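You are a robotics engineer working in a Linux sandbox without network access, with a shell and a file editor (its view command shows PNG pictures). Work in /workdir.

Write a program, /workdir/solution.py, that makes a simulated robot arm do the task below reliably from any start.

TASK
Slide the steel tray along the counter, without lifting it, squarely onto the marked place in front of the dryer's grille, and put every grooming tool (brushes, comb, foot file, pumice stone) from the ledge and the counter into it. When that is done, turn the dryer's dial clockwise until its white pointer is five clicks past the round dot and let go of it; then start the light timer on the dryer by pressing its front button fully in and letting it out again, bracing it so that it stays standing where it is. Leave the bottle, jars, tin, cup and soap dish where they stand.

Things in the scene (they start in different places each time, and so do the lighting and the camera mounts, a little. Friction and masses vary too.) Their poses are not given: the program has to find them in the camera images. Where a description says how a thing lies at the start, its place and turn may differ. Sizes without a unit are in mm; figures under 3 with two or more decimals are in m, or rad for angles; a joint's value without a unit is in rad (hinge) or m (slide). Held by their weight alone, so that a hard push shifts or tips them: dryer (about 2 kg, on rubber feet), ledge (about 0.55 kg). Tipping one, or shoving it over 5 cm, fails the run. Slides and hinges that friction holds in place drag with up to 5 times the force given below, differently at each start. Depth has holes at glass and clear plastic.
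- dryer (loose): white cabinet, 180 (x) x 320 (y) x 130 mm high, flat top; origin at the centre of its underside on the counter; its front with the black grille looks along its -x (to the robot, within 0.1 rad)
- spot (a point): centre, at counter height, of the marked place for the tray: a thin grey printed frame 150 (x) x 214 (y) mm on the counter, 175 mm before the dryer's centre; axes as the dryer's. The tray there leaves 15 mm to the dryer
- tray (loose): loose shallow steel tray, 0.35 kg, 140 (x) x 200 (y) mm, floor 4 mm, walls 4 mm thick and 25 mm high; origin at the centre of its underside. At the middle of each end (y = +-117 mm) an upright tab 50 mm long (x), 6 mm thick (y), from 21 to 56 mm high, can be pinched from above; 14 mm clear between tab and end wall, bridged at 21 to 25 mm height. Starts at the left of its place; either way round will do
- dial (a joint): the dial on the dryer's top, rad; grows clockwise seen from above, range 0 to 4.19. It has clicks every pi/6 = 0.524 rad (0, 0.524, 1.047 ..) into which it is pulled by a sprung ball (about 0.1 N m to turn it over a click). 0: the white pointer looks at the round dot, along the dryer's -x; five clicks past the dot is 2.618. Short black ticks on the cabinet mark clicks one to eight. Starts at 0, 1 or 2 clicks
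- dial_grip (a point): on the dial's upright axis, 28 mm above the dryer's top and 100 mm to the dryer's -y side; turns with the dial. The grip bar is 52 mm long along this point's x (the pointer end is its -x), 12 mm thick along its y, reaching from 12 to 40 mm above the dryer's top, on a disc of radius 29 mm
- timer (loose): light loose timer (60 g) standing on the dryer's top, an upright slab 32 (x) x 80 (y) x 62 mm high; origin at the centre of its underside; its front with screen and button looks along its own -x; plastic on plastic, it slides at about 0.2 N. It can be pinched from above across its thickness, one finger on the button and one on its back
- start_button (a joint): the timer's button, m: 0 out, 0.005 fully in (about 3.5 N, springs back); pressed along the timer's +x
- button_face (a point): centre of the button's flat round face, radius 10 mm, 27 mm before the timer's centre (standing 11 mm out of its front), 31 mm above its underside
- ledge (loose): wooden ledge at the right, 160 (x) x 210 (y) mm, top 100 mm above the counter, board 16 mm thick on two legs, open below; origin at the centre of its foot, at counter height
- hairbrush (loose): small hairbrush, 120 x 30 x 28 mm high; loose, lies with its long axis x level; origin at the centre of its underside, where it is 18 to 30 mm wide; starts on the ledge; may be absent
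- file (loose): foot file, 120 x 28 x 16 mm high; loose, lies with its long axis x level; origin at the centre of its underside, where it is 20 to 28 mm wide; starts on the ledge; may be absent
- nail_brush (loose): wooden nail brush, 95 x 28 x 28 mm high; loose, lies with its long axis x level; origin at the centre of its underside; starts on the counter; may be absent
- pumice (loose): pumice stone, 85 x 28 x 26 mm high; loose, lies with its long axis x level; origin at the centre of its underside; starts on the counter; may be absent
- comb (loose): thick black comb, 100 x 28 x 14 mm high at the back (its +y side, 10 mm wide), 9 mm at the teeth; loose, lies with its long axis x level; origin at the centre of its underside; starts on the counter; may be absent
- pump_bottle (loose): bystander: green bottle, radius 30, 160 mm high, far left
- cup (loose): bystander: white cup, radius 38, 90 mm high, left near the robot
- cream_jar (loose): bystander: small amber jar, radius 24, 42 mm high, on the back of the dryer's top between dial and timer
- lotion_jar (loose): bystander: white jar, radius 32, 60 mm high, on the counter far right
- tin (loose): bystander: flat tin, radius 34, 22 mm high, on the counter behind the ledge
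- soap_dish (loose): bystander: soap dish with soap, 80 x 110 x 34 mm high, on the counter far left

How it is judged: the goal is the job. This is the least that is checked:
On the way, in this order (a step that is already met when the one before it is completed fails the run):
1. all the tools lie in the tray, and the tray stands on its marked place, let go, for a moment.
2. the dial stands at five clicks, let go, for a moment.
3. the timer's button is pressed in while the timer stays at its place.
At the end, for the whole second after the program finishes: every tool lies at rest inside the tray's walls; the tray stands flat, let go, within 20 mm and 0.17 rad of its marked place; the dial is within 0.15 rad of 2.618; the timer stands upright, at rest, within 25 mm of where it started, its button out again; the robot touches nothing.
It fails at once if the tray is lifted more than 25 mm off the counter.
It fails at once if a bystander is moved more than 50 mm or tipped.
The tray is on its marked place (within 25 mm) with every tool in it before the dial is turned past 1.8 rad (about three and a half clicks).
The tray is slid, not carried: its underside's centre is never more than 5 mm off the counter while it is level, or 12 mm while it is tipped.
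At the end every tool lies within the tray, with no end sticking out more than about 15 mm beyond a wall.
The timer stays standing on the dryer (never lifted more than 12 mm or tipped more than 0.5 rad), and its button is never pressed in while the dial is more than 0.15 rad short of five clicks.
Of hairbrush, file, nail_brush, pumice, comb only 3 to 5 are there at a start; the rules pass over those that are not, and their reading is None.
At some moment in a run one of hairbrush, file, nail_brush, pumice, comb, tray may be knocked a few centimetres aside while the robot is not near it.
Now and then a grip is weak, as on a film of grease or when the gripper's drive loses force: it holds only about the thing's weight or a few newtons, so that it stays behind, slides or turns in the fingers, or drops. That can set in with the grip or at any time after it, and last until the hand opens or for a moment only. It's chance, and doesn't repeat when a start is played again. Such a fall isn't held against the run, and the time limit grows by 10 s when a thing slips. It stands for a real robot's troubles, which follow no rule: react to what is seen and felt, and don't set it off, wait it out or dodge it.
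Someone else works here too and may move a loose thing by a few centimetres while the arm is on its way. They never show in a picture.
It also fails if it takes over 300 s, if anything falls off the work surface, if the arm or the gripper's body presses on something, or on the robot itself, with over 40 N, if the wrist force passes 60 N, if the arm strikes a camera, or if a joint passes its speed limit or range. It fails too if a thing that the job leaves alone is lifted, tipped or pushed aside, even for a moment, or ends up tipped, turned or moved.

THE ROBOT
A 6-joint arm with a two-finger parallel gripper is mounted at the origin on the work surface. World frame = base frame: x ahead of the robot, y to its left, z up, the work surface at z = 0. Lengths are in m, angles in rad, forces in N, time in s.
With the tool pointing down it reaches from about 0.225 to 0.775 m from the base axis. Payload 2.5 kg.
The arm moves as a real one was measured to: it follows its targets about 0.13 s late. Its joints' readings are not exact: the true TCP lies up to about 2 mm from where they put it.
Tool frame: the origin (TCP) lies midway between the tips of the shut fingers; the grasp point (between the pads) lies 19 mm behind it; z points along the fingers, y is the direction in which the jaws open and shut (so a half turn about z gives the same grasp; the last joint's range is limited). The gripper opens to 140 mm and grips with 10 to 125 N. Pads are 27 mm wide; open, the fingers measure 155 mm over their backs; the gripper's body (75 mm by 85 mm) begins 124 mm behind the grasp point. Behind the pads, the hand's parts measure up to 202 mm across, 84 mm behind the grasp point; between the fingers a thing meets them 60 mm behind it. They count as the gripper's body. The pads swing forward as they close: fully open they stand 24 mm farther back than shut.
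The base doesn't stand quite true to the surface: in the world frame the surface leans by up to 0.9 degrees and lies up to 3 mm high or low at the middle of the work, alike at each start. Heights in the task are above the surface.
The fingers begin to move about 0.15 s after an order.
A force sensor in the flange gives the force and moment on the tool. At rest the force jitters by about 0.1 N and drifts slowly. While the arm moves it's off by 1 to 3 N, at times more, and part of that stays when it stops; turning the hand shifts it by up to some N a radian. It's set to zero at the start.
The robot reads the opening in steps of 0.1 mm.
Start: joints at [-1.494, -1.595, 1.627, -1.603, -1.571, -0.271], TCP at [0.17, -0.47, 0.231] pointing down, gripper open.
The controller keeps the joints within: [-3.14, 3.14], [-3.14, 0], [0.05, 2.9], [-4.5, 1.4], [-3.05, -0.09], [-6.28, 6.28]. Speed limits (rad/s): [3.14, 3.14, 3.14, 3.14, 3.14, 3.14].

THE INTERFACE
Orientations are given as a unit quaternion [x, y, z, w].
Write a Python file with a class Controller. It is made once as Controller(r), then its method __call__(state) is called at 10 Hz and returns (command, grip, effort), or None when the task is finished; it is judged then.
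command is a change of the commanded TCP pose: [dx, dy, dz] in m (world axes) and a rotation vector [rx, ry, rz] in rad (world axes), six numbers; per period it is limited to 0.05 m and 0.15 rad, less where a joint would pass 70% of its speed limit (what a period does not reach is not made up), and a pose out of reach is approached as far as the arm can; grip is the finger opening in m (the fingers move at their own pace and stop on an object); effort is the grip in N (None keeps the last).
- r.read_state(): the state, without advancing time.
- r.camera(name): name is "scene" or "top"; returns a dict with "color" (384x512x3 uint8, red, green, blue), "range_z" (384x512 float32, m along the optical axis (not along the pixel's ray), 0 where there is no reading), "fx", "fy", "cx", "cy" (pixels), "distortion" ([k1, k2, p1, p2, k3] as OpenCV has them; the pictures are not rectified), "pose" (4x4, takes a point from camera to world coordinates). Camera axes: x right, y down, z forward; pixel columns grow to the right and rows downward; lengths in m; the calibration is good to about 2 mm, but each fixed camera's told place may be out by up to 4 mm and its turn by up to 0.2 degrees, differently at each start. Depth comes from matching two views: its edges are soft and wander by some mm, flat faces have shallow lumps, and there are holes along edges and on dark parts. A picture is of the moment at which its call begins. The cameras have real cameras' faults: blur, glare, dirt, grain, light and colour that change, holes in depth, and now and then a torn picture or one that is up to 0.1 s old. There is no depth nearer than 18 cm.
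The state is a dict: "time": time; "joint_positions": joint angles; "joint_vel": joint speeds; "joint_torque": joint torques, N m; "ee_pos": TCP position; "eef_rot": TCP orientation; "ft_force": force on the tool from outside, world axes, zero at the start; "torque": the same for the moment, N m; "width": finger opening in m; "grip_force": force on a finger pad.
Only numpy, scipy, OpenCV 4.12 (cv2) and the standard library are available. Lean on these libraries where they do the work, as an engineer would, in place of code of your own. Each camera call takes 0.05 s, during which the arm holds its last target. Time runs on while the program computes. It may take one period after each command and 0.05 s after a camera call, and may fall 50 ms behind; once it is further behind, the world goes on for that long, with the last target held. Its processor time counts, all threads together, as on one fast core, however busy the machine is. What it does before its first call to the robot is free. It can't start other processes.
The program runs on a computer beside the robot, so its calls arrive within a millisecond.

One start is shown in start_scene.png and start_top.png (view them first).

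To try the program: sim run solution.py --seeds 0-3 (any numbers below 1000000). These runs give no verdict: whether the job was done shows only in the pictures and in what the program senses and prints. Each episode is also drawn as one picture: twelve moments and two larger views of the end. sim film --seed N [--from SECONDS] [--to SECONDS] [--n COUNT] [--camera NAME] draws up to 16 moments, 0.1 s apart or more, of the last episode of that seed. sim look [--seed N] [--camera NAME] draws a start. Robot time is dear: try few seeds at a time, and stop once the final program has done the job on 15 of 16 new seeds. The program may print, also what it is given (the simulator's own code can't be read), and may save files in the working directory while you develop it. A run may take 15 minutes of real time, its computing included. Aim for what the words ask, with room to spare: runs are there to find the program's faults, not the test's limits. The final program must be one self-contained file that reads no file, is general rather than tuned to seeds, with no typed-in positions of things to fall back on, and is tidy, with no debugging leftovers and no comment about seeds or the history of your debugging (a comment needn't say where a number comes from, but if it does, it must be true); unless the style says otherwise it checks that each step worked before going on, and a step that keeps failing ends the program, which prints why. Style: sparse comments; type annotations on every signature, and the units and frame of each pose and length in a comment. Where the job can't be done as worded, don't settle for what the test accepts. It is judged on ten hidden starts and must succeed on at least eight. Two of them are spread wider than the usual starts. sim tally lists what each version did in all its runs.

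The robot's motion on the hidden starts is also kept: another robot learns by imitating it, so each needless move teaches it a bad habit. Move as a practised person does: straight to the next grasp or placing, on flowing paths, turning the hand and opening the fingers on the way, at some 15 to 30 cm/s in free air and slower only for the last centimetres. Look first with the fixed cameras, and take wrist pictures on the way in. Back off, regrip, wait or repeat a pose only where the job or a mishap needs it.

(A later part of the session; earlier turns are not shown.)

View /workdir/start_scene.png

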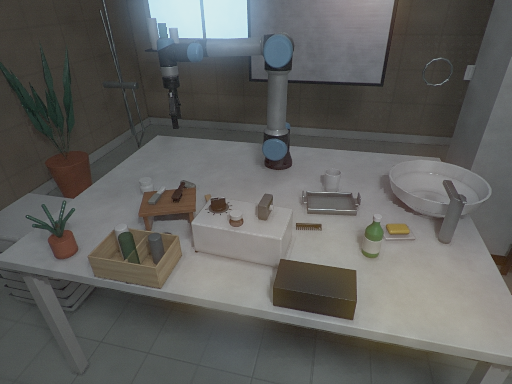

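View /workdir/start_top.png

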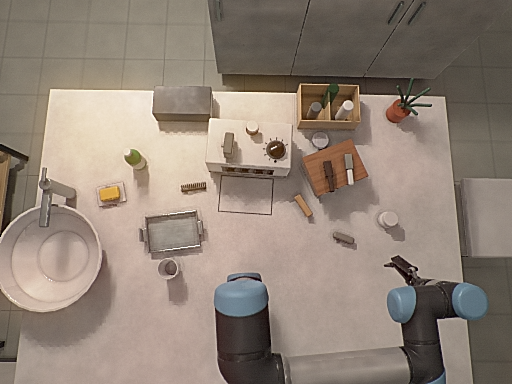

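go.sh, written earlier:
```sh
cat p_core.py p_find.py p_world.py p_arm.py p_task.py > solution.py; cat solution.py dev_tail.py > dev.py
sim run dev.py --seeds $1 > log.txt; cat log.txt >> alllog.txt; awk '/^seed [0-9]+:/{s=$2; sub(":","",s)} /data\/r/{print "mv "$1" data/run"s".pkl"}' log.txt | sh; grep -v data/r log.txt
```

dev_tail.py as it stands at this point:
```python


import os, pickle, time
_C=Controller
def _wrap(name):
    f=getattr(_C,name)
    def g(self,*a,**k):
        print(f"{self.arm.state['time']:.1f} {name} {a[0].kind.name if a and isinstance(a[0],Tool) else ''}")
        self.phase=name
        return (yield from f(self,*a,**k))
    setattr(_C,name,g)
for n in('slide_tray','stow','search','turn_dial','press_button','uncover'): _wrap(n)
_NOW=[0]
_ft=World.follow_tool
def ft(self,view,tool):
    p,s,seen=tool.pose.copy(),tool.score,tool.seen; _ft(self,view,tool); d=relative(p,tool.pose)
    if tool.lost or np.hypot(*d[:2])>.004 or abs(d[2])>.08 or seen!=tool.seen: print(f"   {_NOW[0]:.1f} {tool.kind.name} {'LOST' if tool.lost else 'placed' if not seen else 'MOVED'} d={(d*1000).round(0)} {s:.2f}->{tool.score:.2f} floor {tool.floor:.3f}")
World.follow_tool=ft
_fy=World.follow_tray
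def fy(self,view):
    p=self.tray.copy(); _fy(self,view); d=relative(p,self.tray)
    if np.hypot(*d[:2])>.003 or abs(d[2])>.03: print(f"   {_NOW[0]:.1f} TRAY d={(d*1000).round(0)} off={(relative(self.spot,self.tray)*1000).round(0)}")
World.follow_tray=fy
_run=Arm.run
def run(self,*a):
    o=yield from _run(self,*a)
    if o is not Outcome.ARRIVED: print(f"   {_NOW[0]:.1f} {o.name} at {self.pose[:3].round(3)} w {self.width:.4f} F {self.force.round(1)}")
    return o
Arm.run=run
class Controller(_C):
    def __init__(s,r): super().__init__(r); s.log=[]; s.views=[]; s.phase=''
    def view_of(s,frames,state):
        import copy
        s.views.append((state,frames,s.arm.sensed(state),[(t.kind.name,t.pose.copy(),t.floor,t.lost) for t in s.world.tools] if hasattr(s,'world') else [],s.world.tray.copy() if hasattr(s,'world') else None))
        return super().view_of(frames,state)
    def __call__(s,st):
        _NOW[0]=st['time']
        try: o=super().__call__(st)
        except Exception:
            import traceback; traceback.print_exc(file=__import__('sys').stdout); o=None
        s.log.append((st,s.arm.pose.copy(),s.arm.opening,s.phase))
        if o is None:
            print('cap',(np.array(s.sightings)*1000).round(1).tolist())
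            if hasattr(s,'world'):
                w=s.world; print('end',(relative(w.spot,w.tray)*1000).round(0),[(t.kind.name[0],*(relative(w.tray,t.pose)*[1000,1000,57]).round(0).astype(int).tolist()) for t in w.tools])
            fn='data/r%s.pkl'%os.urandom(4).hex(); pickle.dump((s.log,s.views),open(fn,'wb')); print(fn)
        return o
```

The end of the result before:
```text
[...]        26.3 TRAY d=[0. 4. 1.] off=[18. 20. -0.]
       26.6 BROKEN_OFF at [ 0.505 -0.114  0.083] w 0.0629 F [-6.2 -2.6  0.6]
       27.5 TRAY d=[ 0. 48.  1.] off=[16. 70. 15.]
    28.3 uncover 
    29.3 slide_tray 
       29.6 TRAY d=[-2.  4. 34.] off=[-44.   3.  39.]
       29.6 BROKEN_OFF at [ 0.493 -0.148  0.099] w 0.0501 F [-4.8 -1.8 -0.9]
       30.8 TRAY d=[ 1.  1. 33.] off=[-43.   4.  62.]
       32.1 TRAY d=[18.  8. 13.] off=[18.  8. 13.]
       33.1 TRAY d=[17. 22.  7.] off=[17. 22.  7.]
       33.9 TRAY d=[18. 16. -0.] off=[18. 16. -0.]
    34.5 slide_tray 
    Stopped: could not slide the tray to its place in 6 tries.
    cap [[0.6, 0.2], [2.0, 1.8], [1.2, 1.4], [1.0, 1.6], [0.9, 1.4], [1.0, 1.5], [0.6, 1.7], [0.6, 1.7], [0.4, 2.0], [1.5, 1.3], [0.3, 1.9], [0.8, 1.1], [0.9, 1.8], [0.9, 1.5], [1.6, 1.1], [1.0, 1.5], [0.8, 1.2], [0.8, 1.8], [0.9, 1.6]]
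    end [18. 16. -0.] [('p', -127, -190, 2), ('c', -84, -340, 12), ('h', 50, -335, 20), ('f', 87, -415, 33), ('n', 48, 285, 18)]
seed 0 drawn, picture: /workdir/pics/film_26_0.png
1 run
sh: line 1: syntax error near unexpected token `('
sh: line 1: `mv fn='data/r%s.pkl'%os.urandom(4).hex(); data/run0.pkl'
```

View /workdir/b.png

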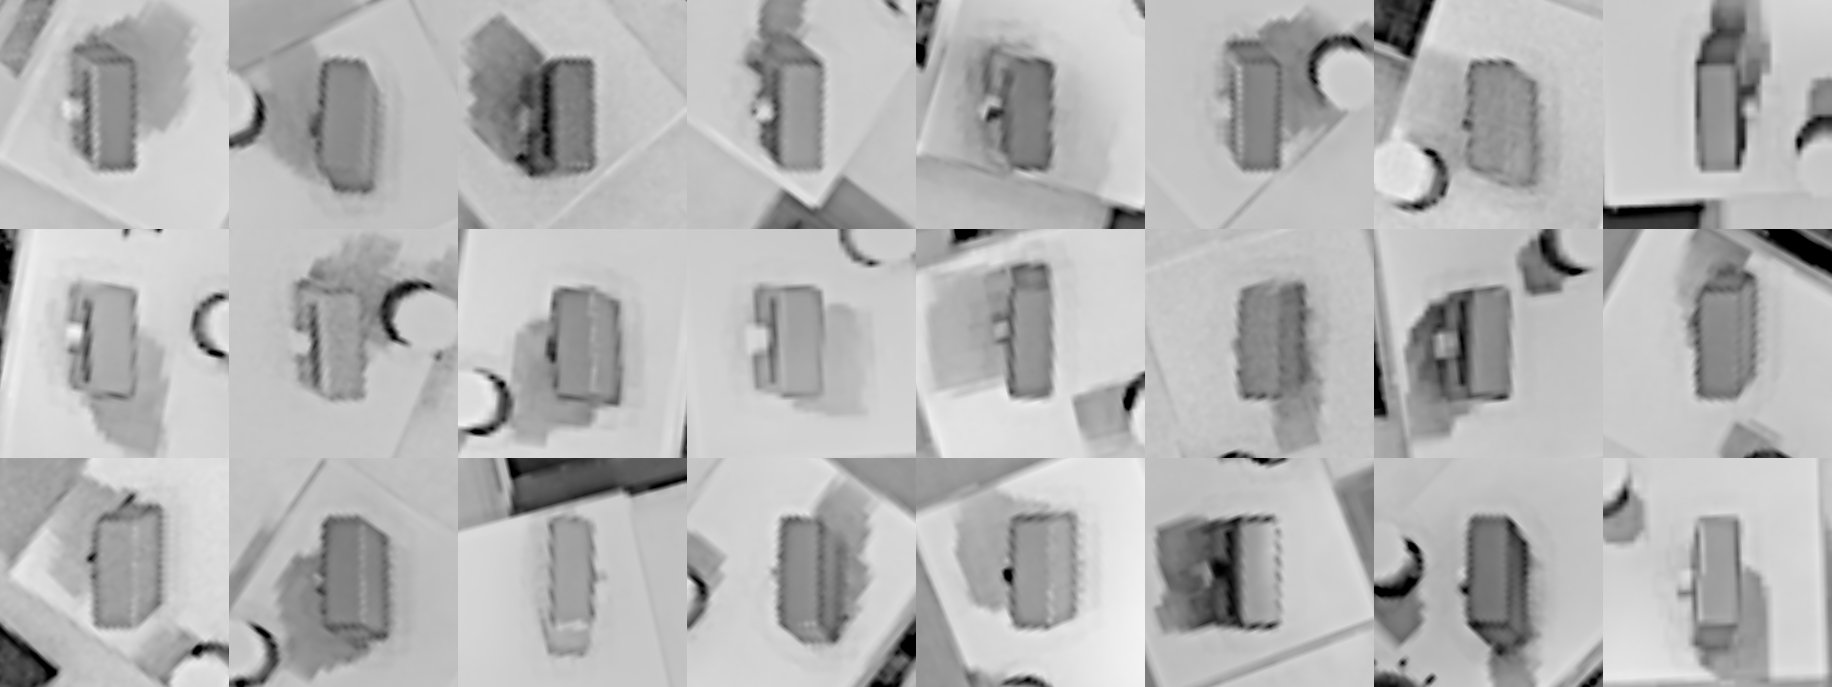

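```bash
cd /workdir; ls -la data/r*; rm data/r????????.pkl; python3 - <<'E'
s=open('dev_tail.py').read()
s=s.replace("""fn='data/r%s.pkl'%os.urandom(4).hex(); pickle.dump((s.log,s.views),open(fn,'wb')); print(fn)""","""fn='data/'+'r'+os.urandom(4).hex(); os.mkdir(fn); pickle.dump(s.log,open(fn+'/log','wb')); print(fn)
            for i,v in enumerate(s.views):
                for f in v[1]: f['range_z']=(f['range_z']*10000).astype(np.uint16)
                pickle.dump(v,open(fn+'/v%03d'%i,'wb'))""")
s=s.replace("World.follow_tray=fy","""    if FREEZE and np.hypot(*relative(self.spot,p)[:2])<.02: self.shift_tray(p)
FREEZE=True
World.follow_tray=fy""")
open('dev_tail.py','w').write(s)
s=open('go.sh').read().replace('''print "mv "$1" data/run"s".pkl"''','''print "rm -rf data/run"s"; mv "$1" data/run"s''')
open('go.sh','w').write(s)
E
cat >> lib.py <<'E'
import glob
def runlog(s): return pickle.load(open(f'data/run{s}/log','rb'))
def runviews(s):
    o=[]
    for f in sorted(glob.glob(f'data/run{s}/v*')):
        v=pickle.load(open(f,'rb'))
        for x in v[1]: x['range_z']=x['range_z'].astype(np.float32)/10000
        o.append(v)
    return o
E
df -h . | tail -1; sh go.sh 0-1; ls pics
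```

```text
-rw-r--r-- 1 agent agent 67108864 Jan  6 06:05 data/rbe322ba4.pkl
-rw-r--r-- 1 agent agent    13732 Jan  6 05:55 data/res.pkl
/dev/vda        252G  2.6G   79G   4% /
seed 0: ran (49.01 s, 1.46 s of it while the program computed)
  peaks (forces smoothed over 0.04 s; joint_speed as a share of its limit): {'wrist_N': 9.2, 'joint_speed': 0.36}
  printed:
    0.0 slide_tray 
    8.8 stow comb
       10.9 TRAY d=[17. -4.  5.] off=[17. -4.  5.]
    13.8 stow file
       16.9 TRAY d=[-9. -4. -7.] off=[-9. -4. -7.]
       16.9 comb placed d=[-0. -1.  2.] 0.70->0.77 floor 0.004
    20.5 stow pumice
       22.7 TRAY d=[17. -4. 15.] off=[17. -4. 15.]
       22.7 file placed d=[ 1. -0. -5.] 0.70->0.78 floor 0.004
    25.2 stow hairbrush
       27.6 TRAY d=[17. -1. 10.] off=[17. -1. 10.]
       27.6 pumice placed d=[ 1.  1. 49.] 0.70->0.87 floor 0.004
    30.7 stow nail_brush
       33.2 TRAY d=[ 17. -54.   7.] off=[ 17. -54.   7.]
       33.2 hairbrush placed d=[ -1.  -1. -22.] 0.70->0.72 floor 0.004
    36.0 turn_dial 
       38.3 TRAY d=[ 18.  -3. -10.] off=[ 18.  -3. -10.]
       38.3 nail_brush placed d=[-0. -0.  1.] 0.70->0.61 floor 0.004
    42.0 press_button 
    45.8 uncover 
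       47.4 TRAY d=[18. -2.  6.] off=[18. -2.  6.]
       47.4 comb MOVED d=[ 8.  0. 72.] 0.67->0.66 floor 0.004
    Done.
    cap [[0.6, 0.2], [2.0, 1.8], [1.2, 1.3], [0.7, 2.0], [0.7, 0.6], [0.3, 2.2], [1.3, 0.5], [3.6, 1.1], [2.1, 0.6], [2.9, 1.2], [3.4, 0.1]]
    end [ 0. -0.  0.] [('p', 1, -68, 3), ('c', 9, -34, 2), ('h', 0, -1, -2), ('f', 0, 35, 0), ('n', 0, 69, 0)]
seed 1: ran (44.78 s, 1.72 s of it while the program computed)
  peaks (forces smoothed over 0.04 s; joint_speed as a share of its limit): {'wrist_N': 10.12, 'joint_speed': 0.39}
  printed:
    0.0 slide_tray 
       8.0 TRAY d=[ 4.  6. 20.] off=[ 4.  6. 20.]
    8.5 stow comb
       10.4 TRAY d=[  4.  -2. -10.] off=[  4.  -2. -10.]
    13.1 stow pumice
       16.1 TRAY d=[ 4. -2. 17.] off=[ 4. -2. 17.]
       16.1 comb placed d=[ -2.  -0. -24.] 0.70->0.79 floor 0.004
    19.4 stow hairbrush
       22.2 TRAY d=[ 4. -0. 20.] off=[ 4. -0. 20.]
       22.2 pumice placed d=[-6. -3. -4.] 0.70->0.73 floor 0.004
    25.8 stow nail_brush
       28.8 TRAY d=[ 8. -0. 60.] off=[ 8. -0. 60.]
       28.8 hairbrush placed d=[ 3.  1. 17.] 0.70->0.97 floor 0.004
    32.4 turn_dial 
       34.8 TRAY d=[ 5.  0. 14.] off=[ 5.  0. 14.]
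       34.8 nail_brush placed d=[  7.   0. -41.] 0.70->1.07 floor 0.004
    38.0 press_button 
    41.6 uncover 
       43.2 TRAY d=[  5.   1. -80.] off=[  5.   1. -80.]
    Done.
    cap [[-0.4, 1.5], [-3.4, -0.0], [-2.9, 1.9], [-2.1, 3.0], [-1.2, 2.8], [-1.6, 2.3], [-2.5, 0.0], [-3.5, 1.1], [-1.0, 0.4], [-2.9, 1.1]]
    end [ 0. -0.  0.] [('p', 5, -64, 177), ('c', -2, -22, -2), ('h', -5, 21, -178), ('n', -7, 66, 177)]
seed 0 drawn, picture: /workdir/pics/film_28_0.png
seed 1 drawn, picture: /workdir/pics/film_28_1.png
2 run
film_25_0.png
film_26_0.png
film_28_0.png
film_28_1.png
look_1.png
look_3.png
```

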